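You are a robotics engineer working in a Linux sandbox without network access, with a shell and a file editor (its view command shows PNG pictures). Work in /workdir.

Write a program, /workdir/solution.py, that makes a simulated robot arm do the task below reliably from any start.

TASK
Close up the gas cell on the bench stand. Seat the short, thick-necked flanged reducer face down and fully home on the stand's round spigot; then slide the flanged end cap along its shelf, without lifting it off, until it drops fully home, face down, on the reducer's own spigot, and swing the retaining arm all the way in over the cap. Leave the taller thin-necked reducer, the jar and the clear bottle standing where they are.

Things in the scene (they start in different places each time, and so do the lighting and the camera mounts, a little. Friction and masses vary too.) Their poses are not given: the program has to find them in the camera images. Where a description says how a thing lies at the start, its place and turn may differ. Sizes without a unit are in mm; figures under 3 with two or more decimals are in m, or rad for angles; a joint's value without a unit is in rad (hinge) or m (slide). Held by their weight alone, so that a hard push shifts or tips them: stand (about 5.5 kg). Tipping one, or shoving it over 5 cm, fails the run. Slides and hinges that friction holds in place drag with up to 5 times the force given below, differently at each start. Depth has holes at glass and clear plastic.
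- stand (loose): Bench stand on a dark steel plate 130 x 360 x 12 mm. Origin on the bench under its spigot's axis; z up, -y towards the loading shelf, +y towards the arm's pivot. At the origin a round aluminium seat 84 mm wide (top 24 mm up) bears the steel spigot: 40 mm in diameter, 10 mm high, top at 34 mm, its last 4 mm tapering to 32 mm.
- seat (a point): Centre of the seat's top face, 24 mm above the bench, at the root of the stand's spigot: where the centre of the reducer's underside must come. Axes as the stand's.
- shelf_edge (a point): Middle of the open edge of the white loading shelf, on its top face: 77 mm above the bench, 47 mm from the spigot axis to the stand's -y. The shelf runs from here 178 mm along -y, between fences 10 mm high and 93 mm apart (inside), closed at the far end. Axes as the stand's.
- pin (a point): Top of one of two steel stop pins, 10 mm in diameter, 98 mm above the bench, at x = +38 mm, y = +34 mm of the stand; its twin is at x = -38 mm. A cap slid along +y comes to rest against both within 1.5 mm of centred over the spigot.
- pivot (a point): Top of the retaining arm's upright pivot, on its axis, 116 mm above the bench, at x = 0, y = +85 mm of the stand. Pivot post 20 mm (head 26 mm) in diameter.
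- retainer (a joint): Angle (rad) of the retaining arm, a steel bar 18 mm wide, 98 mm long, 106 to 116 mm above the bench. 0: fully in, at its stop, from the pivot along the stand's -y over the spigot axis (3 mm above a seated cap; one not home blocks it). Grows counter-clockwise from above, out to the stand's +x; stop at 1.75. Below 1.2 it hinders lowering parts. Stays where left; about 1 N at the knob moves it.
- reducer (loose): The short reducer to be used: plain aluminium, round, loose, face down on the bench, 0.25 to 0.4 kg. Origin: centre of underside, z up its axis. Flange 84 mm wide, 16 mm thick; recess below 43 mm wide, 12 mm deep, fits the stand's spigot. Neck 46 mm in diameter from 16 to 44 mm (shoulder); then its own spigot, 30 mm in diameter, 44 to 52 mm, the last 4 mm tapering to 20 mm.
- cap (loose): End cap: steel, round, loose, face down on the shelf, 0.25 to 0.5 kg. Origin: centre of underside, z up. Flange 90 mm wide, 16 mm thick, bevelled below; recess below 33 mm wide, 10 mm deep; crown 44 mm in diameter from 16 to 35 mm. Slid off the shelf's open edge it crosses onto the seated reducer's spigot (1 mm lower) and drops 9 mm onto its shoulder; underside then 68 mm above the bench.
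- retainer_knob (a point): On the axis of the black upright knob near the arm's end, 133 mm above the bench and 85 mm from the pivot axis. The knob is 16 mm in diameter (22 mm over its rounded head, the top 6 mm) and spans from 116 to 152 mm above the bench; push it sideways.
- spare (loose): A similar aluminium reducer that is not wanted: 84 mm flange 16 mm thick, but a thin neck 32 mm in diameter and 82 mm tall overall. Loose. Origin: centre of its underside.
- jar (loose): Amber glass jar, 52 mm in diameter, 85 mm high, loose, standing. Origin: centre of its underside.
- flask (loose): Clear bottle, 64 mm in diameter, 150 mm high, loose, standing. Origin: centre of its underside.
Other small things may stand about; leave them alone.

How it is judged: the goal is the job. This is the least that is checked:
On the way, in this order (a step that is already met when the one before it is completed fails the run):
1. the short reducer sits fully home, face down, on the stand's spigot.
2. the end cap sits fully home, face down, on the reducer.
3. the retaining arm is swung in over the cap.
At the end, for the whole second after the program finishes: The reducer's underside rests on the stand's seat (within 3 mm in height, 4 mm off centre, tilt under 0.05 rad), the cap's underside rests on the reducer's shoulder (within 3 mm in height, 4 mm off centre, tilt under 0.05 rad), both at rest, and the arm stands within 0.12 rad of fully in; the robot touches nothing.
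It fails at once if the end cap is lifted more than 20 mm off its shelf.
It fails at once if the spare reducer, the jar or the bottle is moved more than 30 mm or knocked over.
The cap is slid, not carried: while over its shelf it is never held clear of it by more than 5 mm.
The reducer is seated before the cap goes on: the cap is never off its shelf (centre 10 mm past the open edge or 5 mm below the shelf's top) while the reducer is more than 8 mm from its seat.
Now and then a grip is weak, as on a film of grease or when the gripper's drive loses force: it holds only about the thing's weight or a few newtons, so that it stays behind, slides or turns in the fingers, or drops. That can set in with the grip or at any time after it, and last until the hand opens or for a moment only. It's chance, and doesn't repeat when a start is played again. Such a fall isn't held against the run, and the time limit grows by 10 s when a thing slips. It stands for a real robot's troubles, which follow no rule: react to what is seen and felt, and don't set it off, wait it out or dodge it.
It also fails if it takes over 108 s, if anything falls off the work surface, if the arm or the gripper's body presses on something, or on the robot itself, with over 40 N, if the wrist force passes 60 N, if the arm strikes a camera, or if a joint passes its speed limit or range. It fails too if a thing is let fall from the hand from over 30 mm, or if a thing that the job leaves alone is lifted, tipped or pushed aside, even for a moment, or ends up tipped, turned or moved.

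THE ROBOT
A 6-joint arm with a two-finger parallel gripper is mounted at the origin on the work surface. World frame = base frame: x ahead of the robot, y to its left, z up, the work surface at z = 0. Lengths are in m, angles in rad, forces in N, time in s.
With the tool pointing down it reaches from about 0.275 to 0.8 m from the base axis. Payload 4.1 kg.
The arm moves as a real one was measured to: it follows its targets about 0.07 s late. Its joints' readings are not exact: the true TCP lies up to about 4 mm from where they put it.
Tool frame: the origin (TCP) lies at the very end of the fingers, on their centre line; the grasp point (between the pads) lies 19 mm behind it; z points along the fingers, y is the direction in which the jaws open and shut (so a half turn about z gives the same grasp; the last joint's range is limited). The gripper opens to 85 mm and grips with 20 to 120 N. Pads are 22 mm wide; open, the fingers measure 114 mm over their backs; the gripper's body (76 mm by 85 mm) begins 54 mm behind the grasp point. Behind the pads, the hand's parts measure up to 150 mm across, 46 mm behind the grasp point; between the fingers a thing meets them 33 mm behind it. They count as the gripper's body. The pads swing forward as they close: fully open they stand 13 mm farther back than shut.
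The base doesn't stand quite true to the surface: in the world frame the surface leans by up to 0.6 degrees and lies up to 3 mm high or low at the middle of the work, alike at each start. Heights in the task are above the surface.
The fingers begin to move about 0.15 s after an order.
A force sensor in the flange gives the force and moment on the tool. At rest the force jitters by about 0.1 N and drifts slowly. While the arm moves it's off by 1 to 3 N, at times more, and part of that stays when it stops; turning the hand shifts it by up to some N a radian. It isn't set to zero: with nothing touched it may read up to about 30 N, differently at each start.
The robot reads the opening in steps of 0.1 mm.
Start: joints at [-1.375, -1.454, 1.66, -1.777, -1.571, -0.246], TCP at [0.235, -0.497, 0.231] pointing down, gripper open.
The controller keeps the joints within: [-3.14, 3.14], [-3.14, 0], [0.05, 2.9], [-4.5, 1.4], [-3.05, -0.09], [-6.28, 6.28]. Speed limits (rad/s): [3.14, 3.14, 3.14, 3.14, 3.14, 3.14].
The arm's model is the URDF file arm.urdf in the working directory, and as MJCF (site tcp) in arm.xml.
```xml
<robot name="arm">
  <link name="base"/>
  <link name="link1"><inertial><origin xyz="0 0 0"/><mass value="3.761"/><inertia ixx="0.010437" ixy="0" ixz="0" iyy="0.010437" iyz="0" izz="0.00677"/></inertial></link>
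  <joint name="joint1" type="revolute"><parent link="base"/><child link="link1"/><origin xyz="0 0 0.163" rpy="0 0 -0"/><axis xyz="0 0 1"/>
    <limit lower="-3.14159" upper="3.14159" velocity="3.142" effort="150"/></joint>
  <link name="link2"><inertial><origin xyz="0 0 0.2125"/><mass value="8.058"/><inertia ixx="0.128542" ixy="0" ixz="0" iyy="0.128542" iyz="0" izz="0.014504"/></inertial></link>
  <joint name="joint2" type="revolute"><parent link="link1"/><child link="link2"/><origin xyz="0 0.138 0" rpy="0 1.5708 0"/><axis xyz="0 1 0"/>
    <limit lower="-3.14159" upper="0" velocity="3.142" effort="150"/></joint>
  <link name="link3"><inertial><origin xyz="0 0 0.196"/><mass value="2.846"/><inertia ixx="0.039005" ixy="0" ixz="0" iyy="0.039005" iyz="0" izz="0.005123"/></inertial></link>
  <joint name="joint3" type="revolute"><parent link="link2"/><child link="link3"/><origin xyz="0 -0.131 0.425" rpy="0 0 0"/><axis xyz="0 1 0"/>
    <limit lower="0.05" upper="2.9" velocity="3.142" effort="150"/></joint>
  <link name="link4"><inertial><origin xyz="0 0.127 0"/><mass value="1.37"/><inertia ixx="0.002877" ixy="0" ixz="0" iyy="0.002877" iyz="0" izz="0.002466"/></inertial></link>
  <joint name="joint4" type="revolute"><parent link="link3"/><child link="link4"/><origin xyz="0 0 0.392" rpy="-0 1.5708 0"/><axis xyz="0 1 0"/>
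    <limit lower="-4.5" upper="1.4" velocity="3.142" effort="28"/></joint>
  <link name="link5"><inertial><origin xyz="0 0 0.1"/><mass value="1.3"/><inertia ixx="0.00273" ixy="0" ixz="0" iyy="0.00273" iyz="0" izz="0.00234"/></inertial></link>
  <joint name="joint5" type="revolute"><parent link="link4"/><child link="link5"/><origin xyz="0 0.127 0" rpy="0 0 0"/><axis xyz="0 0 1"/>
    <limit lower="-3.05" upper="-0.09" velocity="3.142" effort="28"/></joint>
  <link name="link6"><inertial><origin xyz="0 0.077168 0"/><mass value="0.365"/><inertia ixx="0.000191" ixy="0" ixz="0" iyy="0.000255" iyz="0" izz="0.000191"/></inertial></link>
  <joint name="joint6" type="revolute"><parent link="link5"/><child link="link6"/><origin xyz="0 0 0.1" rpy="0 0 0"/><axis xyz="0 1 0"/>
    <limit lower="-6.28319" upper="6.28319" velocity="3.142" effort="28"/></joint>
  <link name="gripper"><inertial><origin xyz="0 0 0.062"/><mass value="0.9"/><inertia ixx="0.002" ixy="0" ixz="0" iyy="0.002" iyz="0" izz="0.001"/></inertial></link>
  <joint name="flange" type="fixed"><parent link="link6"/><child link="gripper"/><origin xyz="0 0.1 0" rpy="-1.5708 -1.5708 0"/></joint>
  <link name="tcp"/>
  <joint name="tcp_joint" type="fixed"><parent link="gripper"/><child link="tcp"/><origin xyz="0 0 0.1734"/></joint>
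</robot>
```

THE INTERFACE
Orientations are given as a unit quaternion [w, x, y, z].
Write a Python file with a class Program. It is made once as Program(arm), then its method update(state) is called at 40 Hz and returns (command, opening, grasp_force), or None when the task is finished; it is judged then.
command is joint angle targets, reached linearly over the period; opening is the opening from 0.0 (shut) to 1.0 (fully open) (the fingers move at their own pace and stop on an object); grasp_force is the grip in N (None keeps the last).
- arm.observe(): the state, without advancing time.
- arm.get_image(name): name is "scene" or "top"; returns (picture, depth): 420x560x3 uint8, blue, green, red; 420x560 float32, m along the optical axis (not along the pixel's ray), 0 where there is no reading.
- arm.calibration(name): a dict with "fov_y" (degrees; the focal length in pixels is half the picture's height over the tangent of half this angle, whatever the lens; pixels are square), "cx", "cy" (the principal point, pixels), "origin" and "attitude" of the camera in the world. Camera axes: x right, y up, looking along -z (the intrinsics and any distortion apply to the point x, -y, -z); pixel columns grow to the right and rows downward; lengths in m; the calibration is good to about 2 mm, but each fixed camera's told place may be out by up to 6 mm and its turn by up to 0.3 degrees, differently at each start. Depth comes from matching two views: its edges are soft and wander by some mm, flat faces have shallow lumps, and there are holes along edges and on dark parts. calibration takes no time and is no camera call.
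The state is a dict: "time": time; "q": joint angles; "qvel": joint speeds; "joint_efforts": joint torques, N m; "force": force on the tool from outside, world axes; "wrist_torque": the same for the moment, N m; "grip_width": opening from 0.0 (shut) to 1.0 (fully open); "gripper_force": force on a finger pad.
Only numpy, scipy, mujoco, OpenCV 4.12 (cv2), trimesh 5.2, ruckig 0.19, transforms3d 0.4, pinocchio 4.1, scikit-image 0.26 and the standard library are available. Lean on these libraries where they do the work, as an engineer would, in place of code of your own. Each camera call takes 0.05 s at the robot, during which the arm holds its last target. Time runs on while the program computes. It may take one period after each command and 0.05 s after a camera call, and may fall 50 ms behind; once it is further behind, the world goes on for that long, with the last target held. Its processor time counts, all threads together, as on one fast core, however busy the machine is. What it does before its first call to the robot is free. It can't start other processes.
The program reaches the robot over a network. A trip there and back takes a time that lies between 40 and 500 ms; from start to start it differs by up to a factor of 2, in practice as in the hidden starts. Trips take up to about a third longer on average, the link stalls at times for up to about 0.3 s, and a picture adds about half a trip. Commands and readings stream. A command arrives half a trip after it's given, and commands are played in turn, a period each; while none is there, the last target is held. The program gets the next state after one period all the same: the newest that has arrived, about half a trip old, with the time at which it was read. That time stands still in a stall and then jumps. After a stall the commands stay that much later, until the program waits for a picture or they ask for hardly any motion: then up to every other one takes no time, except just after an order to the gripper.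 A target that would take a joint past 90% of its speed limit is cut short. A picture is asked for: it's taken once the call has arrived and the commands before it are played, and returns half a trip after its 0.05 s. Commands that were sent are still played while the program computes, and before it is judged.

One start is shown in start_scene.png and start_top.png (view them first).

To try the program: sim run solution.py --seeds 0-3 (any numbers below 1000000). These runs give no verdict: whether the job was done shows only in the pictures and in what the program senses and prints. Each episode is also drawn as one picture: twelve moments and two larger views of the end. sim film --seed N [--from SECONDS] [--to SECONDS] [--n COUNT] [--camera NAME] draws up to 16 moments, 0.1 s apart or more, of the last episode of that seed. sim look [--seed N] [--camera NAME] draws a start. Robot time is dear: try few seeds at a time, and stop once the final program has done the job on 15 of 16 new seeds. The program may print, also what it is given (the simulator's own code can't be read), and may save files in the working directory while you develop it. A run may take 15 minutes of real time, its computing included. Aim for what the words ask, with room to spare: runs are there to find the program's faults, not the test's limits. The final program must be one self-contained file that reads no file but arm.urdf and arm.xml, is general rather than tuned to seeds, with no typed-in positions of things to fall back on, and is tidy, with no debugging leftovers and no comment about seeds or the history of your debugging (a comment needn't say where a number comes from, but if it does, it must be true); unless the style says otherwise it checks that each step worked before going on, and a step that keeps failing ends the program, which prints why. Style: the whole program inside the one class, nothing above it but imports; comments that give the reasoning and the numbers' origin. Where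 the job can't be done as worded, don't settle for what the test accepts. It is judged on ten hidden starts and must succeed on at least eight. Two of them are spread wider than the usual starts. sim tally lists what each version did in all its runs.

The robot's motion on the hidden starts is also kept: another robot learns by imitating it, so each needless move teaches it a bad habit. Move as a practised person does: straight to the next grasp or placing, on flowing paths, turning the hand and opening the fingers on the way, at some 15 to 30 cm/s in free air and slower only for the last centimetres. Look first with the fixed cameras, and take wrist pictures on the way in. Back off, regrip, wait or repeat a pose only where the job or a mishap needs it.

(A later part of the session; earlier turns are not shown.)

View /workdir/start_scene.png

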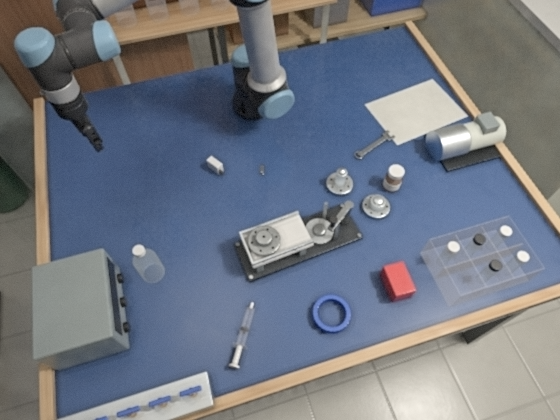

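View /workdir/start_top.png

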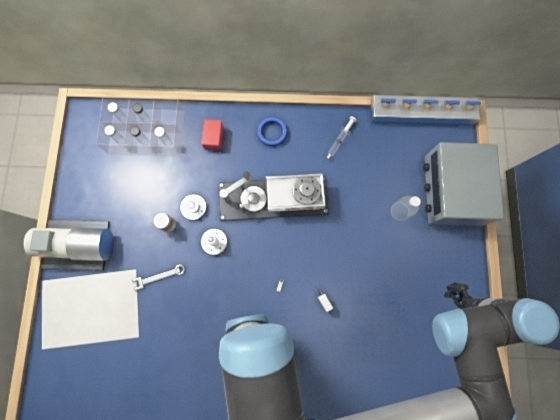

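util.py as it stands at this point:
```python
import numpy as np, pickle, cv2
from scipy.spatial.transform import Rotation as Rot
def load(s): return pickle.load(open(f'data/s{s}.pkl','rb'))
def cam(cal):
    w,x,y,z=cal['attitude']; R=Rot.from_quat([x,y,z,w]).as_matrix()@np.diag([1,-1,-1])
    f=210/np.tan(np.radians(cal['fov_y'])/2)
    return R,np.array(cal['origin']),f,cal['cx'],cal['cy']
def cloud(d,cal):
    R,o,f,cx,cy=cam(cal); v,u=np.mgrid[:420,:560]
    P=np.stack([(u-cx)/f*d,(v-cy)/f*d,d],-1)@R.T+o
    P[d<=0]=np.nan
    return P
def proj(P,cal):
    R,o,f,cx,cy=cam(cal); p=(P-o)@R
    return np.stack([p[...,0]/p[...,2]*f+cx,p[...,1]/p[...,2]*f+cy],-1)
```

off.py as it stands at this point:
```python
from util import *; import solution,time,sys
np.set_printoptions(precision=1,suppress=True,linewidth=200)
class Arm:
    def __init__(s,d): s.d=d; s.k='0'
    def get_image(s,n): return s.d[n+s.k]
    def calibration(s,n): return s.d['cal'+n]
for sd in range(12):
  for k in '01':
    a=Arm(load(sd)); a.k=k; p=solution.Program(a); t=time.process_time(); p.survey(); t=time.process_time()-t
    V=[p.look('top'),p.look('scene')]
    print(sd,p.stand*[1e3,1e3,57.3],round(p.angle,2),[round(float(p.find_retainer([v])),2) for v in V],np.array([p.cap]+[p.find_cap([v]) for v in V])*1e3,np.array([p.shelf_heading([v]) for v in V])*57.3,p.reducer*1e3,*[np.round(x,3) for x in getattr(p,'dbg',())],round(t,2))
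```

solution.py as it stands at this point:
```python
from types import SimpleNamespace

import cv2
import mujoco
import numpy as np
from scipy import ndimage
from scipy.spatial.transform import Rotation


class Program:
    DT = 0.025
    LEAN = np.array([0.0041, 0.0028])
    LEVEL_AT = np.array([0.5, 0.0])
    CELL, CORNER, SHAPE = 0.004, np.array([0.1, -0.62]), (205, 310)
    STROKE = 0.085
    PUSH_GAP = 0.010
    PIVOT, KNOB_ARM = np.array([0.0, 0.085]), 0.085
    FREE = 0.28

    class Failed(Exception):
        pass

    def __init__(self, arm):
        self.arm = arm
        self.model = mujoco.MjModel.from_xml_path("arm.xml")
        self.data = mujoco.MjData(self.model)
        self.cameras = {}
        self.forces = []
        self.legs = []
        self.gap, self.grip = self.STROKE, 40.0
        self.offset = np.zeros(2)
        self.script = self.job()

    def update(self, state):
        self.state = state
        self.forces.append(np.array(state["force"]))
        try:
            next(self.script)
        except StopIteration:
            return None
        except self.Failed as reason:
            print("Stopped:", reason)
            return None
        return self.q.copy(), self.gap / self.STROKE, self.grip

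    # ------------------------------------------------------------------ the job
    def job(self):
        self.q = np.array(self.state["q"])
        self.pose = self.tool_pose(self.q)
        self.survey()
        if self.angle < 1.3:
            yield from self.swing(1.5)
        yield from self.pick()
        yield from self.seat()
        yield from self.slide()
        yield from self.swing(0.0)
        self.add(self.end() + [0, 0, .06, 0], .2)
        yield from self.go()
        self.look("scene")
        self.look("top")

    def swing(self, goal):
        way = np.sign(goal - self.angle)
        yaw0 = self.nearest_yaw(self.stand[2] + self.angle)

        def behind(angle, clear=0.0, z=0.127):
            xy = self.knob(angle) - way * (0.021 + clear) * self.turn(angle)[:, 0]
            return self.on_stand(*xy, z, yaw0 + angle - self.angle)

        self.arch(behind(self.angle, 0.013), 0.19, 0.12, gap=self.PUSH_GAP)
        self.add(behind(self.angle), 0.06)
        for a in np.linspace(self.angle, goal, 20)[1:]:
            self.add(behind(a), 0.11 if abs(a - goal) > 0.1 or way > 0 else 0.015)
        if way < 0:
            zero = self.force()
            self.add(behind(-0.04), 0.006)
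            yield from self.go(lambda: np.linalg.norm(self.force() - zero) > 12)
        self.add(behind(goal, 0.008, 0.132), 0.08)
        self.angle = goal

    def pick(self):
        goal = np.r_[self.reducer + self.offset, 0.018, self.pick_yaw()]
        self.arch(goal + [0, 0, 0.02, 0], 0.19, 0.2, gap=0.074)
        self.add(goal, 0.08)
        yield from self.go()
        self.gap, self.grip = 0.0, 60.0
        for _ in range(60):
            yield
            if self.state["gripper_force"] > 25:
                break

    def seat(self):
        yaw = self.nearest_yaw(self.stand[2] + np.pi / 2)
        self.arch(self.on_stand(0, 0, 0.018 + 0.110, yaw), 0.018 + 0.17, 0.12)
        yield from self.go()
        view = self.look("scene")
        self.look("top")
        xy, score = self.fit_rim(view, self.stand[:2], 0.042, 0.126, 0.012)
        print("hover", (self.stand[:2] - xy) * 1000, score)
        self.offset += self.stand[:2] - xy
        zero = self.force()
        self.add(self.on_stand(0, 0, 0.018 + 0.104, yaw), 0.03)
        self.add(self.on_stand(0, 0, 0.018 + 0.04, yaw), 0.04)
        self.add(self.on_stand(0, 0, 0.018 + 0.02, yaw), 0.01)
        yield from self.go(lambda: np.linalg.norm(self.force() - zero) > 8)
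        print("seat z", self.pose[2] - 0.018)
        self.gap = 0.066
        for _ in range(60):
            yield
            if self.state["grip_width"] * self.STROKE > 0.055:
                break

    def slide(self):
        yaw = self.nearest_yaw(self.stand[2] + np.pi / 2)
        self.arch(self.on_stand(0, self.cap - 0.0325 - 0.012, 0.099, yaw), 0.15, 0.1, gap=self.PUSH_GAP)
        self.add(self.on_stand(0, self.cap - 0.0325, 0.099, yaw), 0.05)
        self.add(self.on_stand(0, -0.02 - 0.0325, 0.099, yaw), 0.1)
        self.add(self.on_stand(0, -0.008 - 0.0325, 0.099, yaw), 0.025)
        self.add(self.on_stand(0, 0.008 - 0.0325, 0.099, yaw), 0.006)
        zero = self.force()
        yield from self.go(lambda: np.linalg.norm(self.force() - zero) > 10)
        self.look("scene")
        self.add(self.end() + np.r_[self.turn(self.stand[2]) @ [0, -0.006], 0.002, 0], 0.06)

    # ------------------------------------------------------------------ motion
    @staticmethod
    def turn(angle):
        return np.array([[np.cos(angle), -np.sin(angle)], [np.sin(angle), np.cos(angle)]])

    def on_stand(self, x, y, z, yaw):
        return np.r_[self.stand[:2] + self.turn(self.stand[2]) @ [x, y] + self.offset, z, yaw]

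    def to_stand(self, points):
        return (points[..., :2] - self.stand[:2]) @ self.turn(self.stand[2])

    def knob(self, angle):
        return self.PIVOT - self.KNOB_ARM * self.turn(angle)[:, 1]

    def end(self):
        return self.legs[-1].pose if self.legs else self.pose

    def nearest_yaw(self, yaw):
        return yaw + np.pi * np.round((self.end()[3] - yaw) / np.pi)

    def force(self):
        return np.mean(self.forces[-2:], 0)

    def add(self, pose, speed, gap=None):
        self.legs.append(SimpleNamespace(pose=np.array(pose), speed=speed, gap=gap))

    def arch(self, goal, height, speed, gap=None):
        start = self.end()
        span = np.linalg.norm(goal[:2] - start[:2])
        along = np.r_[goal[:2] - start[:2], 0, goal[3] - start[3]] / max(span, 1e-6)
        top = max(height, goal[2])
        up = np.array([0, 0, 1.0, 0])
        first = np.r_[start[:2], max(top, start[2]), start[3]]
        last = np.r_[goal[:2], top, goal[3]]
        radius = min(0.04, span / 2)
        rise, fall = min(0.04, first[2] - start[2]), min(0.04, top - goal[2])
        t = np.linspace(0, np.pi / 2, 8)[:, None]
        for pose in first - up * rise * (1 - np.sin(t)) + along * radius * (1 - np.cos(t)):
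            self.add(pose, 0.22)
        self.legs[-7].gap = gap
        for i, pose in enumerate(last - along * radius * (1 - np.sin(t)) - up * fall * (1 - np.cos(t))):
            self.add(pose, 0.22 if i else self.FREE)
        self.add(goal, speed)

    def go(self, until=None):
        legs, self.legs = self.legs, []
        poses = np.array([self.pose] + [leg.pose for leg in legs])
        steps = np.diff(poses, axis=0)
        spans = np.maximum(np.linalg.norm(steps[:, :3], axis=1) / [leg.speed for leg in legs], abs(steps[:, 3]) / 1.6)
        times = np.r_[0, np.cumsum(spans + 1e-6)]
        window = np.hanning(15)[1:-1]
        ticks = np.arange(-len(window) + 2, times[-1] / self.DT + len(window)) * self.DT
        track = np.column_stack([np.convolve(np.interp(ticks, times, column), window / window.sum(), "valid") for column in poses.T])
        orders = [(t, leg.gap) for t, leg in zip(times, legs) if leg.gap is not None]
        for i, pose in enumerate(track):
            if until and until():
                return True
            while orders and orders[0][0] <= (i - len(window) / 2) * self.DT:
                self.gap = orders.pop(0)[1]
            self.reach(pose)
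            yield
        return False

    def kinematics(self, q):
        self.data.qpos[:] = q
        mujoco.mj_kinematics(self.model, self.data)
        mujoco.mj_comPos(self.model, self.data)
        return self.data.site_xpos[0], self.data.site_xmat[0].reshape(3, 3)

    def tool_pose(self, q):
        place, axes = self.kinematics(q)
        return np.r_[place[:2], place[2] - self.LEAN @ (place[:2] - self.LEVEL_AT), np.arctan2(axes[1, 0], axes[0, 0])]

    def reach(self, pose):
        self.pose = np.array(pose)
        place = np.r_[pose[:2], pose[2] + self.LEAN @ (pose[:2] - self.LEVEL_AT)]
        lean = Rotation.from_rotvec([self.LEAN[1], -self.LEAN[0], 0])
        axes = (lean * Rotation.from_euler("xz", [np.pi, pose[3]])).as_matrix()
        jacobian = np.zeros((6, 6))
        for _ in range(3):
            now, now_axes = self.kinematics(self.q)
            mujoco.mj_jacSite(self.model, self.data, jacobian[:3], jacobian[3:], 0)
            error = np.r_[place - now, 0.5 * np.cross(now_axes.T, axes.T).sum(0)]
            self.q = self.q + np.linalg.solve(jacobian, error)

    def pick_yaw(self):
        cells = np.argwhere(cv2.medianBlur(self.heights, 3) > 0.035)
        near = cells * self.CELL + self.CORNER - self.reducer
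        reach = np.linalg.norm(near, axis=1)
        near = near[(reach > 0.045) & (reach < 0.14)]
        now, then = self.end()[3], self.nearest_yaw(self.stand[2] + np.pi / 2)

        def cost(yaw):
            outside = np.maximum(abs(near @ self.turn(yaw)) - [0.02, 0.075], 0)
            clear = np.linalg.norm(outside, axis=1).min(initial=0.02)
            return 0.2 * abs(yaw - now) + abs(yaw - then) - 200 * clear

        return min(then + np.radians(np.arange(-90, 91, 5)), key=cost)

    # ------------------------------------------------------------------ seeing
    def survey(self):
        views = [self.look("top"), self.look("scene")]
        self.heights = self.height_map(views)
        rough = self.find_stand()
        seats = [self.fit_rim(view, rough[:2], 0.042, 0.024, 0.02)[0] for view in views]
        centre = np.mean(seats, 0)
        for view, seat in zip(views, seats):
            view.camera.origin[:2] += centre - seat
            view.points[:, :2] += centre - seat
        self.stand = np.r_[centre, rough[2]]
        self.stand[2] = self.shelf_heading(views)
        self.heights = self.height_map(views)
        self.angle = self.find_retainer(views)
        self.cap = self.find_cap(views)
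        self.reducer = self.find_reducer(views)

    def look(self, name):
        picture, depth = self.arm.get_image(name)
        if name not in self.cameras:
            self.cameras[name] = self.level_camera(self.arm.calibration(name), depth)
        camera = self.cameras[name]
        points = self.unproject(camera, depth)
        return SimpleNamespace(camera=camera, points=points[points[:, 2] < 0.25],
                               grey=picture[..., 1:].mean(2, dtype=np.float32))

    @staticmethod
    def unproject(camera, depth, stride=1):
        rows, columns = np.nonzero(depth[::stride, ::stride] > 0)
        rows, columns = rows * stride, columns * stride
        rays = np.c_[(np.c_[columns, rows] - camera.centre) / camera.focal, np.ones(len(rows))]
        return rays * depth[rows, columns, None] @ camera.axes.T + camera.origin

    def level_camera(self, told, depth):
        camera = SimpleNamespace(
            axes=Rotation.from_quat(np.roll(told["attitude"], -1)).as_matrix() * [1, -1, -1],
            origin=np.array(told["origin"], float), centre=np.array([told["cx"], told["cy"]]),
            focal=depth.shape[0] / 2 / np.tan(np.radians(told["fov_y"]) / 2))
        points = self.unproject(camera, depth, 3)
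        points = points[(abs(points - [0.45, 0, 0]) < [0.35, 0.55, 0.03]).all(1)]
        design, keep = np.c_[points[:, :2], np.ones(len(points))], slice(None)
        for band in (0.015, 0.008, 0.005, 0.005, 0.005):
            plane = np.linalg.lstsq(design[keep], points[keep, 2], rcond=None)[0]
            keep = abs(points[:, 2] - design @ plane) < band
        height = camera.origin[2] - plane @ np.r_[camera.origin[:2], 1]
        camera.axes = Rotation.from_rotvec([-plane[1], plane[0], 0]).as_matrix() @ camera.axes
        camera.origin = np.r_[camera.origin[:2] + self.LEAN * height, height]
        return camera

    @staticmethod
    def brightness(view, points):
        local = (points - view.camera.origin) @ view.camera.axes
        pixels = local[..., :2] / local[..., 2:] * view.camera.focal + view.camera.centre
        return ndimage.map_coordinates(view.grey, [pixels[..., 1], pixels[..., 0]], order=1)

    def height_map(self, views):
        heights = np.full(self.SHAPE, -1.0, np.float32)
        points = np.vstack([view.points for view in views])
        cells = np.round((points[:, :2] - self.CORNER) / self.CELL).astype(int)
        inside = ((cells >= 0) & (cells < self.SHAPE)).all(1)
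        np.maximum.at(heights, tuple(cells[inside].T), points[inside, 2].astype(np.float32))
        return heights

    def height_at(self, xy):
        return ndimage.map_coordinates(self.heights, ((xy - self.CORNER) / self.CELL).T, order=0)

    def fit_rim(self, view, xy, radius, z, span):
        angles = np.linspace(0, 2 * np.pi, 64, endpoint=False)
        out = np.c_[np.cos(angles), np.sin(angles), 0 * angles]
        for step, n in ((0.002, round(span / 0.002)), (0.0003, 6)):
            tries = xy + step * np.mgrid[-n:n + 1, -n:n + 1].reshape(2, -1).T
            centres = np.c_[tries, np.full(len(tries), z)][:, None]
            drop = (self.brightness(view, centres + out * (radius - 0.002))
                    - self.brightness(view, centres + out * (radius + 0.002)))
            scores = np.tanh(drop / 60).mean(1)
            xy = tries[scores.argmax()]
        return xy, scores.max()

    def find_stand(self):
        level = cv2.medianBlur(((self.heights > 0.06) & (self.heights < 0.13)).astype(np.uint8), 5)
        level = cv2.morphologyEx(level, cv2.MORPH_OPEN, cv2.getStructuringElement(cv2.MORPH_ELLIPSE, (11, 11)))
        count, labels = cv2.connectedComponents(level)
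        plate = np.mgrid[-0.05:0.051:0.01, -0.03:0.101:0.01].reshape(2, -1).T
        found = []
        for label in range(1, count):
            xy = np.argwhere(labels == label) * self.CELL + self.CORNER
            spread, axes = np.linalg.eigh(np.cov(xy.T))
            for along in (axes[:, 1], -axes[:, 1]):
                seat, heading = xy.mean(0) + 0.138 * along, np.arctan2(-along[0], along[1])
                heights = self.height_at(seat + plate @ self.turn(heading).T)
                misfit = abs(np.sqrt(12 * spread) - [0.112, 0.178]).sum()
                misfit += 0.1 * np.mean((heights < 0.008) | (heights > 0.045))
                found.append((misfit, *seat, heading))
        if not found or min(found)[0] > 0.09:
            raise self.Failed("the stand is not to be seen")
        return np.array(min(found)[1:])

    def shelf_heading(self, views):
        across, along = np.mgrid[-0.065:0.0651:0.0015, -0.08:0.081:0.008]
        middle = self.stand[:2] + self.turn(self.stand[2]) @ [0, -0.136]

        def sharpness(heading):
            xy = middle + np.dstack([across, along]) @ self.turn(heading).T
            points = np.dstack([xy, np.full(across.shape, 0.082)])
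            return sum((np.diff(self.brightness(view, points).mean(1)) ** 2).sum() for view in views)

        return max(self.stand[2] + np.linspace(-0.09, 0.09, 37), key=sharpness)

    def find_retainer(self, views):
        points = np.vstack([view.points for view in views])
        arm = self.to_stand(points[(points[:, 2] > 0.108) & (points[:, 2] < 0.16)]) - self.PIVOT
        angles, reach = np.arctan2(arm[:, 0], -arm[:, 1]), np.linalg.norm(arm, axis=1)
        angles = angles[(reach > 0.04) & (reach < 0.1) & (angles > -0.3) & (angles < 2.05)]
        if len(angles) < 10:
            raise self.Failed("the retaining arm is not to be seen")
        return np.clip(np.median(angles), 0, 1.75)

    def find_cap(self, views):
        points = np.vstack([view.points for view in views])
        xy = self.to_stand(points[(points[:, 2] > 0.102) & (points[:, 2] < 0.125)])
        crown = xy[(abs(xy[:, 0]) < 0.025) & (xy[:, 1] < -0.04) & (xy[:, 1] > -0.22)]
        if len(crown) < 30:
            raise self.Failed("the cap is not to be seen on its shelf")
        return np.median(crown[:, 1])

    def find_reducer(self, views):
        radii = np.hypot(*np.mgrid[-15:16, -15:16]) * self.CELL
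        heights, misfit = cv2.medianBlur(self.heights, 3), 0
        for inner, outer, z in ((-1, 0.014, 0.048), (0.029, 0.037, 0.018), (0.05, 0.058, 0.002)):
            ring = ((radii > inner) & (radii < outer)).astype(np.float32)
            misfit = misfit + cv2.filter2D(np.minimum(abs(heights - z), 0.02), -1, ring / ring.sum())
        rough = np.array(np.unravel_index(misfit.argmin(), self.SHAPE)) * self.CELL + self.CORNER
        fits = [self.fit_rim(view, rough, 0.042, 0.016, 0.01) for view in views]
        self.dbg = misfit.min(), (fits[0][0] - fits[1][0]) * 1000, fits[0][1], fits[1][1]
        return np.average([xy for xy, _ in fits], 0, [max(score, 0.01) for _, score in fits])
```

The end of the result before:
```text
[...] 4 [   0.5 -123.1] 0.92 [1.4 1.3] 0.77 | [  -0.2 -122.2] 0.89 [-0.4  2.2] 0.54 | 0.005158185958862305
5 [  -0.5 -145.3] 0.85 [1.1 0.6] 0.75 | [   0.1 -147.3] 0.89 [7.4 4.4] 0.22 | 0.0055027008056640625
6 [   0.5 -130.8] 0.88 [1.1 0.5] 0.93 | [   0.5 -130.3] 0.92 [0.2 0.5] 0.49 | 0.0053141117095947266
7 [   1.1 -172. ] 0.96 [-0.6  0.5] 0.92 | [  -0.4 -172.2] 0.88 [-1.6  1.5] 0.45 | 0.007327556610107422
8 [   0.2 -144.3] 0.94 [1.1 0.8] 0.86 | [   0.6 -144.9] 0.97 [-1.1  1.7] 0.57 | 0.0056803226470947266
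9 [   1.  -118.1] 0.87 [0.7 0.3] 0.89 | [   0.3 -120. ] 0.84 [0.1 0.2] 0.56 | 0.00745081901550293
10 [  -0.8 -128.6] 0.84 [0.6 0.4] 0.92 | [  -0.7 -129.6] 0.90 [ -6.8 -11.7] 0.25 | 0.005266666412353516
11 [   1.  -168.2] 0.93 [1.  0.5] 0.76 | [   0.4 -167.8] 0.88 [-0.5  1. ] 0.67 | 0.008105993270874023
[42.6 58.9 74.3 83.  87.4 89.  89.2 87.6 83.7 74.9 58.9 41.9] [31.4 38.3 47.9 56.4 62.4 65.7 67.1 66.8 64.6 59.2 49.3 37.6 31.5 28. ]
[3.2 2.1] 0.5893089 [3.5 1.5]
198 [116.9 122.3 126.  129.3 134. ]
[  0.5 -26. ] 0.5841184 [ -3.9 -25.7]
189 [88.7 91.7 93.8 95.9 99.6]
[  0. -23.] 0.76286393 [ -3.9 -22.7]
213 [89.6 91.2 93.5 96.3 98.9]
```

```bash
cd /workdir; cat > solution.py <<'E'
from collections import Counter
from types import SimpleNamespace

import cv2
import mujoco
import numpy as np
from scipy import ndimage
from scipy.spatial.transform import Rotation


class Program:
    """Closes the gas cell: arm out of the way, reducer on, cap slid on, arm in.

    A pose is (x, y, height above the bench, yaw of the tool's x axis), the tool pointing down.
    The cameras and the arm together are out by more than the 4 mm that the reducer has between
    the pins and the shelf, so no close fit rests on an absolute position: the held reducer is
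    measured against the seat by the same camera, and the cap is moved by its distance from the seat.
    A picture stops the arm, so pictures are taken where it stands anyway, mostly while the fingers move.
    Sizes are from the task's description unless a comment says otherwise.
    """

    PERIOD = 0.025
    STROKE = 0.085
    TRIES = 4            # mishaps in one step before giving up
    LAST_START = 90.0    # s; a later retry would not end within the 108 s allowed

    # The bench's slope in the base frame and a place where it lies at z = 0: the mean of planes
    # fitted to both cameras' depth over many starts, in which the cameras' own errors average out.
    LEAN = np.array([0.0041, 0.0028])
    LEVEL_AT = np.array([0.5, 0.0])

    # The height map covers the bench within reach, in cells a little larger than a pixel.
    CELL, CORNER, SHAPE = 0.004, np.array([0.1, -0.62]), (205, 310)

    # Heights above the bench of the seat, the shelf and a seated cap's underside; both flanges' thickness.
    SEAT, SHELF, SHOULDER, FLANGE = 0.024, 0.077, 0.068, 0.016
    PIVOT, KNOB_REACH = np.array([0.0, 0.085]), 0.085

    # TCP above a part's underside when it is gripped. Half open, the pads stand a few mm back,
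    # which leaves them clear of the flange even with the arm's 4 mm of error.
    HOLD = 0.0185
    # Ample for 0.5 kg, yet low enough that a part pressed on something slides in the fingers.
    GRIP = 30.0
    # The held reducer's underside while it is measured: 22 mm over the pins, in case it has slid.
    HOVER = 0.120
    # TCP height in travel: 30 mm over the bottle and the knob, the tallest things on the way.
    TRAVEL = 0.182
    # Speeds in m/s on the level and in the rise and fall of a move; the hand's turning in rad/s.
    FAST, CLIMB, TURNING = 0.28, 0.22, 1.6

    class Mishap(Exception):
        """A step did not work; another look and another try may mend it."""

    class Stuck(Exception):
        """The job cannot go on."""

    def __init__(self, arm):
        self.arm = arm
        self.model = mujoco.MjModel.from_xml_path("arm.xml")
        self.data = mujoco.MjData(self.model)
        self.cameras = {}
        self.forces = []
        self.legs = []
        self.gap = self.STROKE
        self.offset = np.zeros(2)    # added to a place seen by the cameras to get the arm's target
        self.seated = self.capped = False
        self.script = self.job()

    def update(self, state):
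        self.state = state
        self.forces.append(np.array(state["force"]))
        try:
            next(self.script)
        except StopIteration:
            return None
        except self.Stuck as reason:
            print("Stopped:", reason)
            return None
        return self.q.copy(), self.gap / self.STROKE, self.GRIP

    # ---- The job. Steps are generators that yield once per control period. ----

    def job(self):
        self.q = np.array(self.state["q"], float)
        self.pose = self.tool_pose(self.q)
        self.survey()
        mishaps = Counter()
        while True:
            try:
                if not self.seated:
                    yield from self.fit_reducer()
                if not self.capped:
                    yield from self.slide_cap()
                yield from self.close_retainer()
                print("Done: reducer and cap are home and the arm is in.")
                return
            except self.Mishap as mishap:
                step, what = mishap.args
                print(f"{step}: {what}")
                mishaps[step] += 1
                yield from self.let_go()
                yield from self.stand_back()
                if mishaps[step] >= self.TRIES or self.state["time"] > self.LAST_START:
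                    raise self.Stuck(f"the step with the {step} keeps failing ({what})")
                self.take_stock()

    def fit_reducer(self):
        swung = self.open_retainer()
        spot = np.r_[self.reducer[:2] + self.offset, self.reducer[2] + self.HOLD, self.pick_yaw()]
        self.approach(spot, self.TRAVEL, 0.074)
        yield from self.go()
        if swung:
            self.check_retainer_open(self.look("scene"))
        yield from self.grip("reducer", 0.046)

        # Jaws across the stand keep the fingers clear of the shelf and the pins.
        yaw = self.nearest_yaw(self.stand[2] + np.pi / 2)
        height = self.carry_height() + self.HOLD
        self.arch(self.on_stand(0, 0, self.HOVER + self.HOLD, yaw), height, 0.12)
        yield from self.go(holding=True)
        held = self.find_held_reducer(self.look("scene")) if self.width() > 0.038 else None
        if held is None:
            yield from self.put_back(spot, height)
            raise self.Mishap("reducer", "it slipped in the fingers")
        self.offset = self.offset + self.stand[:2] - held[:2]
        hold = self.HOLD + self.HOVER - held[2]

        # Centre it above the pins (98 mm), and slow down for the spigot (34 mm). The arm is stiff
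        # and its force readings come late, so it stops just short of the seat instead of pressing on it.
        for underside, speed in ((0.104, 0.07), (0.038, 0.09), (self.SEAT + 0.004, 0.02), (self.SEAT + 0.001, 0.008)):
            self.add(self.on_stand(0, 0, min(underside, held[2]) + hold, yaw), speed)
        yield from self.go(limit=12.0, holding=True)
        if self.pose[2] - hold > 0.036:
            yield from self.put_back(spot, height)
            raise self.Mishap("reducer", "it did not reach the spigot")
        yield from self.let_go()

    def slide_cap(self):
        """Slides the cap by its crown. Merely pushed, it noses down at the shelf's edge and catches the spigot."""
        swung = self.open_retainer()
        yaw = self.nearest_yaw(self.stand[2] + np.pi / 2)
        x, y, z = self.cap
        self.approach(self.on_stand(x, y, z + self.HOLD, yaw), self.TRAVEL if swung else 0.125, 0.068)
        yield from self.go()
        zero = np.median(self.forces[-8:], 0)
        if swung or not self.seated:
            view = self.look("scene")
            self.check_retainer_open(view)
            self.seated = self.seated or self.reducer_is_home(view)
            if not self.seated:
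                raise self.Mishap("reducer", "it is not home on the stand")
        yield from self.grip("cap", 0.044)

        # The cap clears the shelf 2 mm before the axis and meets the pins 1.5 mm after it.
        for stop, speed in ((-0.014, 0.11), (-0.003, 0.03), (0.0003, 0.012)):
            if stop > y:
                self.add(self.on_stand(0, stop, z + self.HOLD, yaw), speed)
        yield from self.go(limit=20.0, holding=True, zero=zero)
        yield from self.let_go()
        self.capped = self.cap_is_home(self.look("scene"))
        if not self.capped:
            raise self.Mishap("cap", "it is not home on the reducer")

    def open_retainer(self):
        """Queues the push that takes the arm well past 1.2 rad, if it is in the way."""
        if self.angle > 1.24:
            return False
        behind = self.swing(1.42)
        self.add(behind(1.42, clear=0.008, rise=0.008), 0.08)
        return True

    def check_retainer_open(self, view):
        self.angle = self.find_retainer([view])
        if self.angle < 1.17:
            raise self.Mishap("retaining arm", "it did not swing out")

    def close_retainer(self):
        # The last 8 mm are slow, and end 1 mm past the stop to be sure of reaching it.
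        behind = self.swing(0.085)
        self.add(behind(0.02), 0.025)
        self.add(behind(-0.012), 0.008)
        yield from self.go(limit=12.0)
        self.add(self.pose + behind(0.0, clear=0.008, rise=0.008) - behind(0.0), 0.08)
        yield from self.stand_back()
        view = self.look("scene")
        self.angle = self.find_retainer([view])
        if self.angle > 0.08:
            raise self.Mishap("retaining arm", "it is not fully in")

    def swing(self, goal):
        """Queues a push on the knob along its arc, with the sides of the nearly shut fingers.

        Returns the hand's pose as a function of the arm's angle.
        """
        start = self.angle
        way = np.sign(goal - start) if goal > 1 else -1.0
        yaw = self.nearest_yaw(self.stand[2] + start)

        def behind(angle, clear=0.0, rise=0.0):
            # Half a pad (11 mm) plus the knob's head (11 mm), less 1 mm that it sinks into the 10 mm gap.
            xy = self.knob(angle) - way * (0.021 + clear) * self.turn(angle)[:, 0]
            return self.on_stand(*xy, 0.127 + rise, yaw + angle - start)

        self.arch(behind(start, clear=0.015), self.TRAVEL, 0.14, gap=0.010)
        self.add(behind(start), 0.07)
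        for angle in np.linspace(start, goal, 20)[1:]:
            self.add(behind(angle), 0.11)
        self.angle = goal
        return behind

    def approach(self, spot, height, gap):
        """Queues the way to a grasp. The fingers start 0.15 s late, so they get their order as the arm brakes."""
        self.arch(spot + [0, 0, 0.015, 0], height, 0.2, gap)
        self.add(spot, 0.08)
        self.add(spot, 0.08, gap=0.0)

    def grip(self, part, diameter):
        yield from self.wait(lambda: self.state["gripper_force"] > 0.6 * self.GRIP, 1.2)
        if abs(self.width() - diameter) > 0.006:
            raise self.Mishap(part, "the fingers did not close on it")

    def let_go(self):
        if self.gap == 0.0:
            self.gap = 0.068
            yield from self.wait(lambda: self.width() > 0.048, 1.5)

    def put_back(self, spot, height):
        """Sets a badly held reducer down where it was picked up, so that opening the hand never drops it."""
        yield from self.wait(lambda: self.width() < 0.015, 0.4)
        if self.width() > 0.015:
            # It can have slid by at most the 34 mm from the fingertips to its top.
            self.arch(spot + [0, 0, 0.036, 0], height + 0.03, 0.1)
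            yield from self.go()
            self.add(spot, 0.008)
            yield from self.go(limit=5.0)

    def stand_back(self):
        """Lifts the hand and draws it back a little, out of the scene camera's view of what was under it."""
        pose = self.end()
        away = pose[:2] - self.cameras["scene"].origin[:2]
        xy = pose[:2] + 0.07 * away / np.linalg.norm(away)
        xy *= max(1.0, 0.3 / np.linalg.norm(xy))
        self.arch(np.r_[xy, 0.21, pose[3]], 0.21, self.CLIMB)
        yield from self.go()

    # ---- Planning ----

    @staticmethod
    def turn(angle):
        return np.array([[np.cos(angle), -np.sin(angle)], [np.sin(angle), np.cos(angle)]])

    def from_stand(self, xy):
        return self.stand[:2] + np.asarray(xy) @ self.turn(self.stand[2]).T

    def to_stand(self, points):
        return (points[..., :2] - self.stand[:2]) @ self.turn(self.stand[2])

    def on_stand(self, x, y, z, yaw):
        return np.r_[self.from_stand([x, y]) + self.offset, z, yaw]

    def knob(self, angle):
        return self.PIVOT - self.KNOB_REACH * self.turn(angle)[:, 1]

    def nearest_yaw(self, yaw):
        return yaw + np.pi * np.round((self.end()[3] - yaw) / np.pi)

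    def obstacles(self):
        """Points (x, y, height) that stand higher than the fingertips will come, the reducer excepted."""
        heights = cv2.medianBlur(self.heights, 3)
        tall = heights > self.reducer[2] + 0.03
        points = np.c_[np.argwhere(tall) * self.CELL + self.CORNER, heights[tall]]
        # The retaining arm may have been swung since the map was made, so it is put in from its model.
        points = points[(np.linalg.norm(self.to_stand(points) - self.PIVOT, axis=1) > 0.11) | (points[:, 2] < 0.1)]
        bar = self.from_stand(np.linspace(self.PIVOT, self.knob(self.angle), 8))
        points = np.vstack([points, np.c_[bar, [0.116] * 7 + [0.152]]])
        return points[np.linalg.norm(points[:, :2] - self.reducer[:2], axis=1) > 0.045]

    def pick_yaw(self):
        """The neck is round: take the yaw with the least turning that leaves 20 mm around the open hand."""
        near = self.obstacles()[:, :2] - self.reducer[:2]
        near = near[np.linalg.norm(near, axis=1) < 0.11]
        now, then = self.end()[3], self.nearest_yaw(self.stand[2] + np.pi / 2)

        def cost(yaw):
            outside = np.maximum(abs(near @ self.turn(yaw)) - [0.02, 0.075], 0)
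            room = np.linalg.norm(outside, axis=1).min(initial=0.02)
            return 0.2 * abs(yaw - now) + abs(yaw - then) - 200 * room

        if np.linalg.norm(self.reducer[:2] - self.stand[:2]) < 0.02:
            return then
        return min(then + np.radians(np.arange(-90, 91, 5)), key=cost)

    def carry_height(self):
        """Height of the reducer's underside that passes 25 mm over all that is near its straight way."""
        points, way = self.obstacles(), self.stand[:2] - self.reducer[:2]
        along = np.clip((points[:, :2] - self.reducer[:2]) @ way / (way @ way + 1e-9), 0, 1)
        aside = np.linalg.norm(points[:, :2] - self.reducer[:2] - along[:, None] * way, axis=1)
        return max(points[aside < 0.068, 2].max(initial=0) + 0.025, self.HOVER)

    # ---- Moving. Legs are queued, and go() plays all that is queued as one flowing move. ----

    def end(self):
        return self.legs[-1].pose if self.legs else self.pose

    def add(self, pose, speed, gap=None):
        self.legs.append(SimpleNamespace(pose=np.array(pose), speed=speed, gap=gap))

    def arch(self, goal, height, speed, gap=None):
        """Queues up, across and down with rounded corners; the hand turns and sets its gap on the way."""
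        start = self.end()
        span = np.linalg.norm(goal[:2] - start[:2])
        across = np.r_[goal[:2] - start[:2], 0, goal[3] - start[3]] * min(0.04 / max(span, 1e-6), 0.5)
        first = np.r_[start[:2], max(height, start[2]), start[3]]
        last = np.r_[goal[:2], max(height, goal[2]), goal[3]]
        rise = np.array([0, 0, min(0.04, first[2] - start[2]), 0])
        fall = np.array([0, 0, min(0.04, last[2] - goal[2]), 0])
        quarter = np.linspace(0, np.pi / 2, 8)[:, None]
        for i, pose in enumerate(first - rise * (1 - np.sin(quarter)) + across * (1 - np.cos(quarter))):
            self.add(pose, self.CLIMB, gap if i == 1 else None)
        # The level part bows out where a straight line would pass nearer the base than the arm reaches.
        for pose in np.linspace(first + across, last - across, 12)[1:]:
            pose[:2] *= max(1.0, min(0.3, np.linalg.norm(goal[:2])) / np.linalg.norm(pose[:2]))
            self.add(pose, self.FAST)
        for pose in last - across * (1 - np.sin(quarter)) - fall * (1 - np.cos(quarter)):
            self.add(pose, self.CLIMB)
        self.add(goal, speed)

    def go(self, limit=None, holding=False, zero=None):
        """Plays the queued legs.

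        limit: stop if the force changes by this much within 0.4 s (the sensor's offset wanders too
            much with motion and turning for a fixed level).
        holding: stop if the fingers close past the part.
        zero: the force read before gripping; if given, give way to the shelf and its fences.
        """
        legs, self.legs = self.legs, []
        poses = np.array([self.pose] + [leg.pose for leg in legs])
        steps = np.diff(poses, axis=0)
        spans = np.maximum(np.linalg.norm(steps[:, :3], axis=1) / [leg.speed for leg in legs],
                           abs(steps[:, 3]) / self.TURNING)
        times = np.r_[0, np.cumsum(spans + 1e-6)]
        # Averaging over 0.35 s blends the legs and keeps the acceleration near 1.6 m/s^2.
        window = np.hanning(15)[1:-1]
        ticks = np.arange(2 - len(window), times[-1] / self.PERIOD + len(window)) * self.PERIOD
        track = np.column_stack([np.convolve(np.interp(ticks, times, column), window / window.sum(), "valid")
                                 for column in poses.T])
        orders = [(time, leg.gap) for time, leg in zip(times, legs) if leg.gap is not None]
        give = np.zeros(4)
        for i, pose in enumerate(track):
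            if holding and self.width() < 0.038:
                yield from self.brake(track[max(i - 1, 0):] + give)
                return
            if limit and i > 16 and np.linalg.norm(self.forces[-1] - np.mean(self.forces[-18:-14], 0)) > limit:
                yield from self.ease_off()
                return
            while orders and orders[0][0] <= (i - len(window) / 2) * self.PERIOD:
                self.gap = orders.pop(0)[1]
            if zero is not None:
                give[:3] += self.giving_way(self.forces[-1] - zero) * self.PERIOD
            self.reach(pose + give)
            yield

    def giving_way(self, force):
        """Velocity that eases the cap off a fence and keeps it resting on the shelf with about 2 N.

        The arm yields 1 mm to some 20 N and force comes 0.3 s late (both measured), which limits the gain.
        """
        side = self.turn(self.stand[2])[:, 0]
        sideways = force[:2] @ side
        return 8e-5 * np.r_[side * (sideways - np.clip(sideways, -2, 2)), force[2] - 2]

    def brake(self, track):
        for place in np.cumsum(np.linspace(1, 0, 9)[1:]):
            self.reach([np.interp(place, np.arange(len(track)), column) for column in track.T])
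            yield

    def ease_off(self):
        """The target has run ahead of a contact by the link's delay: take it back to where the arm was felt to be."""
        for pose in np.linspace(self.pose, np.r_[self.tool_pose(self.state["q"])[:3], self.pose[3]], 5)[1:]:
            self.reach(pose)
            yield

    def wait(self, done, seconds):
        start = self.state["time"]
        while not done() and self.state["time"] - start < seconds:
            yield

    def width(self):
        return self.state["grip_width"] * self.STROKE

    def kinematics(self, q):
        self.data.qpos[:] = q
        mujoco.mj_kinematics(self.model, self.data)
        mujoco.mj_comPos(self.model, self.data)
        site = self.data.site("tcp")
        return site.xpos, site.xmat.reshape(3, 3)

    def tool_pose(self, q):
        place, axes = self.kinematics(q)
        height = place[2] - self.LEAN @ (place[:2] - self.LEVEL_AT)
        return np.r_[place[:2], height, np.arctan2(axes[1, 0], axes[0, 0])]

    def reach(self, pose):
        """Sets the joint targets for a pose, square to the bench, by Newton steps from the last targets."""
        self.pose = np.array(pose)
        place = np.r_[pose[:2], pose[2] + self.LEAN @ (self.pose[:2] - self.LEVEL_AT)]
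        lean = Rotation.from_rotvec([self.LEAN[1], -self.LEAN[0], 0])
        axes = (lean * Rotation.from_euler("xz", [np.pi, pose[3]])).as_matrix()
        jacobian = np.zeros((6, 6))
        for _ in range(3):
            now, now_axes = self.kinematics(self.q)
            mujoco.mj_jacSite(self.model, self.data, jacobian[:3], jacobian[3:], self.model.site("tcp").id)
            error = np.r_[place - now, 0.5 * np.cross(now_axes.T, axes.T).sum(0)]
            self.q = self.q + np.linalg.solve(jacobian, error)

    # ---- Seeing. Depth finds things and gives heights; the sharper picture gives their exact place. ----

    def survey(self):
        views = [self.look("top"), self.look("scene")]
        self.heights = self.height_map(views)
        rough = self.find_stand()
        seats = [self.fit_rim(view, rough[:2], self.SEAT, 0.02)[0] for view in views]
        # Each camera is out by its own few mm: shift both so that they see the seat at their mean.
        centre = np.mean(seats, 0)
        for view, seat in zip(views, seats):
            view.camera.origin[:2] += centre - seat
            view.points[:, :2] += centre - seat
        self.stand = np.r_[centre, rough[2]]
        self.stand[2] = self.shelf_heading(views)
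        self.heights = self.height_map(views)
        self.angle = self.find_retainer(views)
        self.cap = self.find_cap(views)
        self.reducer = self.find_reducer(views)

    def take_stock(self):
        """Finds out after a mishap how far the job has got. The arm hides the stand from the top camera."""
        view = self.look("scene")
        self.heights = self.height_map([view])
        self.angle = self.find_retainer([view])
        self.capped = self.seated and self.cap_is_home(view)
        if not self.capped:
            self.cap = self.find_cap([view])
            self.seated = self.seated or self.reducer_is_home(view)
        if not self.seated:
            self.reducer = self.find_reducer([view], bases=(0.0, 0.008, 0.016, 0.032))

    def look(self, name):
        picture, depth = self.arm.get_image(name)
        if name not in self.cameras:
            self.cameras[name] = self.level_camera(self.arm.calibration(name), depth)
        camera = self.cameras[name]
        points = self.unproject(camera, depth)
        # Anything higher is the robot. Without the blue channel, metal stands out from the blue bench.
        return SimpleNamespace(camera=camera, points=points[points[:, 2] < 0.17],
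                               grey=picture[..., 1:].mean(2, dtype=np.float32))

    @staticmethod
    def unproject(camera, depth, stride=1):
        rows, columns = stride * np.array(np.nonzero(depth[::stride, ::stride] > 0))
        rays = np.c_[(np.c_[columns, rows] - camera.centre) / camera.focal, np.ones(len(rows))]
        return (rays * depth[rows, columns, None]) @ camera.axes.T + camera.origin

    def level_camera(self, told, depth):
        """The camera's pose over the bench: the plane it sees corrects the told tilt and height."""
        camera = SimpleNamespace(
            axes=Rotation.from_quat(np.roll(told["attitude"], -1)).as_matrix() * [1, -1, -1],
            origin=np.array(told["origin"], float), centre=np.array([told["cx"], told["cy"]]),
            focal=depth.shape[0] / 2 / np.tan(np.radians(told["fov_y"]) / 2))
        points = self.unproject(camera, depth, 3)
        points = points[(abs(points - [0.45, 0, 0]) < [0.35, 0.55, 0.03]).all(1)]
        plane = self.fit_plane(points, (0.015, 0.008, 0.005, 0.005))
        height = camera.origin[2] - plane @ np.r_[camera.origin[:2], 1]
        camera.axes = Rotation.from_rotvec([-plane[1], plane[0], 0]).as_matrix() @ camera.axes
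        camera.origin = np.r_[camera.origin[:2] + self.LEAN * height, height]
        return camera

    @staticmethod
    def fit_plane(points, bands):
        """(a, b, c) of z = ax + by + c, refitted to the points within each narrowing band."""
        design = np.c_[points[:, :2], np.ones(len(points))]
        plane = np.array([0, 0, np.median(points[:, 2])])
        for band in bands:
            keep = abs(points[:, 2] - design @ plane) < band
            plane = np.linalg.lstsq(design[keep], points[keep, 2], rcond=None)[0]
        return plane

    @staticmethod
    def brightness(view, xy, z):
        points = np.concatenate([xy, np.full(xy.shape[:-1] + (1,), z)], -1)
        local = (points - view.camera.origin) @ view.camera.axes
        pixels = local[..., :2] / local[..., 2:] * view.camera.focal + view.camera.centre
        return ndimage.map_coordinates(view.grey, [pixels[..., 1], pixels[..., 0]], order=1)

    def height_map(self, views):
        heights = np.full(self.SHAPE, -1.0, np.float32)
        points = np.vstack([view.points for view in views])
        cells = np.round((points[:, :2] - self.CORNER) / self.CELL).astype(int)
        inside = ((cells >= 0) & (cells < self.SHAPE)).all(1)
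        np.maximum.at(heights, tuple(cells[inside].T), points[inside, 2].astype(np.float32))
        return heights

    def fit_rim(self, view, xy, z, span):
        """Centre and score (0 to 1) of a bright 84 mm disc at height z: the seat or a reducer's flange."""
        angles = np.linspace(0, 2 * np.pi, 64, endpoint=False)
        out = np.c_[np.cos(angles), np.sin(angles)]
        for step, count in ((0.002, round(span / 0.002)), (0.0003, 6)):
            tries = xy + step * np.mgrid[-count:count + 1, -count:count + 1].reshape(2, -1).T
            inside, outside = (self.brightness(view, tries[:, None] + out * radius, z) for radius in (0.040, 0.044))
            scores = np.tanh((inside - outside) / 60).mean(1)
            xy = tries[scores.argmax()]
        return xy, scores.max()

    def fit_holes(self, view, xy, radius, z, span):
        """Centre and score (0 to 1) of a flange's six dark bolt holes, whose radius was measured in pictures."""
        step = 0.0005
        count = round(span / step)
        half = count + round((radius + 0.008) / step)
        grid = xy + step * np.moveaxis(np.mgrid[-half:half + 1, -half:half + 1], 0, -1)
        patch = cv2.GaussianBlur(self.brightness(view, grid, z), (0, 0), 4)
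        # The Hessian's smaller eigenvalue is positive in a dark spot, but not along an edge.
        xx, mixed, yy = (cv2.Sobel(patch, -1, *order) for order in ((2, 0), (1, 1), (0, 2)))
        spots = np.tanh(np.maximum((xx + yy) / 2 - np.hypot((xx - yy) / 2, mixed), 0) / 2)
        scores = np.max([
            np.mean([cv2.getRectSubPix(spots, (2 * count + 1,) * 2, half + radius / step * self.turn(angle)[0])
                     for angle in phase + np.arange(6) * np.pi / 3], 0)
            for phase in np.radians(np.arange(0, 60, 2))], 0)
        return xy + step * (np.array(np.unravel_index(scores.argmax(), scores.shape)) - count), scores.max()

    def flange_face(self, view, xy, z):
        """Height and tilt of a flange's top face near height z, or None if there is no such face."""
        points = view.points[abs(view.points[:, 2] - z) < 0.018] - np.r_[xy, 0]
        points = points[abs(np.linalg.norm(points[:, :2], axis=1) - 0.033) < 0.006]
        if len(points) < 50:
            return None
        plane = self.fit_plane(points, (0.012, 0.007, 0.005))
        return np.median(points[:, 2]), np.linalg.norm(plane[:2])

    def find_stand(self):
        """Rough (x, y, heading): the shelf is the one broad thing at its height, with the plate at one end."""
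        level = cv2.medianBlur(((self.heights > 0.06) & (self.heights < 0.13)).astype(np.uint8), 5)
        level = cv2.morphologyEx(level, cv2.MORPH_OPEN, cv2.getStructuringElement(cv2.MORPH_ELLIPSE, (11, 11)))
        count, labels = cv2.connectedComponents(level)
        plate = np.mgrid[-0.05:0.051:0.01, -0.03:0.101:0.01].reshape(2, -1).T
        found = []
        for label in range(1, count):
            xy = np.argwhere(labels == label) * self.CELL + self.CORNER
            spread, axes = np.linalg.eigh(np.cov(xy.T))
            for along in (axes[:, 1], -axes[:, 1]):
                seat, heading = xy.mean(0) + 0.137 * along, np.arctan2(-along[0], along[1])
                cells = (seat + plate @ self.turn(heading).T - self.CORNER) / self.CELL
                heights = ndimage.map_coordinates(self.heights, cells.T, order=0)
                # With its fences and depth's soft edges the shelf measures about 112 by 178 mm.
                misfit = abs(np.sqrt(12 * spread) - [0.112, 0.178]).sum()
                misfit += 0.1 * np.mean((heights < 0.008) | (heights > 0.045))
                found.append((misfit, *seat, heading))
        if not found or min(found)[0] > 0.09:
            raise self.Stuck("the stand is not to be seen")
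        return np.array(min(found)[1:])

    def shelf_heading(self, views):
        """The heading along which averaging the pictures leaves the shelf's fences sharpest."""
        grid = np.moveaxis(np.mgrid[-0.065:0.0651:0.0015, -0.08:0.081:0.008], 0, -1)
        middle = self.from_stand([0, -0.136])

        def sharpness(heading):
            xy = middle + grid @ self.turn(heading).T
            return sum((np.diff(self.brightness(view, xy, self.SHELF + 0.005).mean(1)) ** 2).sum() for view in views)

        return max(self.stand[2] + np.linspace(-0.09, 0.09, 37), key=sharpness)

    def find_retainer(self, views):
        """The arm's angle: around the pivot only its bar and knob stand higher than a seated cap."""
        points = np.vstack([view.points for view in views])
        arm = self.to_stand(points[(points[:, 2] > 0.109) & (points[:, 2] < 0.16)]) - self.PIVOT
        angles, reach = np.arctan2(arm[:, 0], -arm[:, 1]), np.linalg.norm(arm, axis=1)
        angles = angles[(reach > 0.04) & (reach < 0.1) & (angles > -0.3) & (angles < 2.05)]
        if len(angles) < 10:
            raise self.Stuck("the retaining arm is not to be seen")
        return np.clip(np.median(angles), 0, 1.75)

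    def find_cap(self, views):
        """The cap's (x, y) on the stand and its underside's height."""
        points = np.vstack([view.points for view in views])
        xy = self.to_stand(points[(points[:, 2] > 0.102) & (points[:, 2] < 0.125)])
        crown = xy[(abs(xy[:, 0]) < 0.025) & (xy[:, 1] > -0.22) & (xy[:, 1] < (0.025 if self.seated else -0.04))]
        if len(crown) < 30:
            raise self.Stuck("the cap is not to be seen on its shelf")
        rough = self.from_stand([0, np.median(crown[:, 1])])
        fits = [self.fit_holes(view, rough, 0.03375, self.SHELF + self.FLANGE, 0.01) for view in views]
        xy = np.average([fit[0] for fit in fits], 0, [fit[1] ** 2 + 1e-6 for fit in fits])
        return np.r_[self.to_stand(xy), self.SHELF]

    def find_reducer(self, views, bases=(0.0,)):
        """The short reducer's (x, y) and underside's height, from rings of neck, flange and what it stands on.

        The spare's neck and the jar are 30 mm higher, so they fit far worse. bases are the heights tried.
        """
        radii = np.hypot(*np.mgrid[-15:16, -15:16]) * self.CELL
        heights, found = cv2.medianBlur(self.heights, 3), []
        for base in bases:
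            misfit = 0
            for inner, outer, z in ((-1, 0.014, base + 0.048), (0.029, 0.037, base + 0.018), (0.05, 0.058, 0.002)):
                ring = ((radii > inner) & (radii < outer)).astype(np.float32)
                misfit = misfit + cv2.filter2D(np.minimum(abs(heights - z), 0.02), -1, ring / ring.sum())
            found.append((misfit.min(), base, misfit.argmin()))
        misfit, base, cell = min(found)
        if misfit > 0.02:
            raise self.Stuck("the short reducer is not to be seen standing face down")
        rough = np.array(np.unravel_index(cell, self.SHAPE)) * self.CELL + self.CORNER
        fits = [self.fit_rim(view, rough, base + self.FLANGE, 0.01) for view in views]
        return np.r_[np.average([fit[0] for fit in fits], 0, [max(fit[1], 0.01) for fit in fits]), base]

    def find_held_reducer(self, view):
        """The hovering reducer's (x, y) and underside's height, or None if it hangs badly."""
        top = self.HOVER + self.FLANGE
        face = self.flange_face(view, self.stand[:2], top - 0.004)
        if face is None:
            return None
        # The arm knows the height better than depth does, unless the reducer has slid.
        if face[0] < top - 0.0025:
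            top = face[0]
        xy, score = self.fit_rim(view, self.stand[:2], top, 0.014)
        holes, holes_score = self.fit_holes(view, self.stand[:2], 0.0318, top, 0.014)
        self.note("held", face, self.to_stand(xy) * 1e3, score, self.to_stand(holes) * 1e3, holes_score)
        if holes_score > 0.4:
            xy = (xy + holes) / 2 if np.linalg.norm(xy - holes) < 0.003 else holes
        elif score < 0.25:
            return None
        if face[1] > 0.15 or top - self.FLANGE < 0.104:
            return None
        return np.r_[xy, top - self.FLANGE]

    def reducer_is_home(self, view):
        """Caught on the spigot it would stand 6 to 10 mm high, or askew."""
        top = self.SEAT + self.FLANGE
        face = self.flange_face(view, self.stand[:2], top)
        xy, score = self.fit_rim(view, self.stand[:2], top, 0.012)
        self.note("seated", face, self.to_stand(xy) * 1e3, score)
        return face is not None and abs(face[0] - top) < 0.005 and np.linalg.norm(xy - self.stand[:2]) < 0.0045

    def cap_is_home(self, view):
        """Not yet dropped it would stand 9 mm high, and half that if its back hung on the shelf."""
        top = self.SHOULDER + self.FLANGE
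        face = self.flange_face(view, self.stand[:2], top)
        xy, score = self.fit_holes(view, self.stand[:2], 0.03375, top, 0.012)
        self.note("capped", face, self.to_stand(xy) * 1e3, score)
        return face is not None and abs(face[0] - top) < 0.0035

    def note(self, *a):
        print(*[np.round(x, 4) if not isinstance(x, str) and x is not None else x for x in a])
E
cat > off.py <<'E'
from util import *; import solution,time,sys,glob
np.set_printoptions(precision=1,suppress=True,linewidth=200)
class Arm:
    def __init__(s,d): s.d=d; s.k='0'
    def get_image(s,n): return s.d[n+s.k]
    def calibration(s,n): return s.d['cal'+n]
for sd in range(12):
    a=Arm(load(sd)); p=solution.Program(a); p.note=lambda*a:0; t=time.time(); p.survey(); t=time.time()-t; p.pose=np.array([0,0,0,-1.1])
    o=[sd,p.stand*[1e3,1e3,57.3],round(p.angle,2),p.cap*1e3,p.reducer*1e3,round(t,2)]
    p.angle=max(p.angle,1.42); o+=[round(np.degrees(p.pick_yaw()-p.nearest_yaw(p.stand[2]+np.pi/2))),round(p.carry_height(),3)]
    try: p.take_stock(); o+=['|',p.seated,round(p.angle,2),p.cap*1e3,p.reducer*1e3]
    except p.Stuck as e: o+=[e]
    print(*o)
E
python3 off.py
```

```text
0 [ 558.  -135.1   -9.7] 1.18 [   0.5 -157.2   77. ] [595.5 140.3   0. ] 0.25 10 0.141 | False 1.18 [   0.3 -156.5   77. ] [596.  140.3   0. ]
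1 [628.6  71.4  10.1] 0.46 [   0.4 -121.8   77. ] [546.7 294.6   0. ] 0.24 -15 0.141 | False 0.48 [   0.3 -122.4   77. ] [547.1 294.6   0. ]
2 [600.7  -1.3  -9.3] 0.87 [   0.2 -161.    77. ] [661.5 207.9   0. ] 0.23 40 0.141 | False 0.89 [   0.  -160.2   77. ] [662.  206.3   0. ]
3 [517.3  19.5   1.4] 0.13 [   0.7 -142.1   77. ] [490.3 265.1   0. ] 0.27 0 0.141 | False 0.13 [   1.  -142.1   77. ] [490.3 264.    0. ]
4 [560.4 -78.8 -10. ] 0.9 [   0.4 -122.3   77. ] [583.4 291.5   0. ] 0.34 0 0.141 | False 0.92 [   0.4 -122.3   77. ] [582.6 291.7   0. ]
5 [621.9 -87.2  -5. ] 0.1 [   0.1 -146.2   77. ] [595.4 322.4   0. ] 0.31 0 0.141 | False 0.1 [   0.5 -147.    77. ] [594.  323.1   0. ]
6 [601.5  28.4  -2.4] 1.36 [  -0.  -130.3   77. ] [427.9  48.7   0. ] 0.24 0 0.12 | False 1.36 [   0.  -130.1   77. ] [428.3  48.6   0. ]
7 [568.7 -59.   -6.4] 0.44 [   0.4 -172.    77. ] [421.7 196.1   0. ] 0.24 0 0.141 | False 0.44 [  -0.3 -172.4   77. ] [422.9 196.3   0. ]
8 [629.2 -73.1   6.2] 1.23 [   0.4 -144.7   77. ] [584.7 231.3   0. ] 0.23 0 0.141 | False 1.21 [   0.3 -145.    77. ] [585.1 231.7   0. ]
9 [ 510.  -183.3    6.4] 1.04 [   0.2 -118.9   77. ] [375.7 243.8   0. ] 0.24 0 0.141 | False 1.05 [  -0.2 -119.9   77. ] [375.1 244.3   0. ]
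10 [635.7 -84.4  -8.1] 0.75 [  -0.5 -129.3   77. ] [404.5 264.7   0. ] 0.24 0 0.141 | False 0.78 [  -0.4 -129.8   77. ] [402.8 266.6   0. ]
11 [455.1  32.6 -10.8] 0.2 [   0.9 -167.8   77. ] [586.5 253.4   0. ] 0.2 0 0.177 | False 0.21 [   0.3 -168.    77. ] [586.3 253.7   0. ]
```

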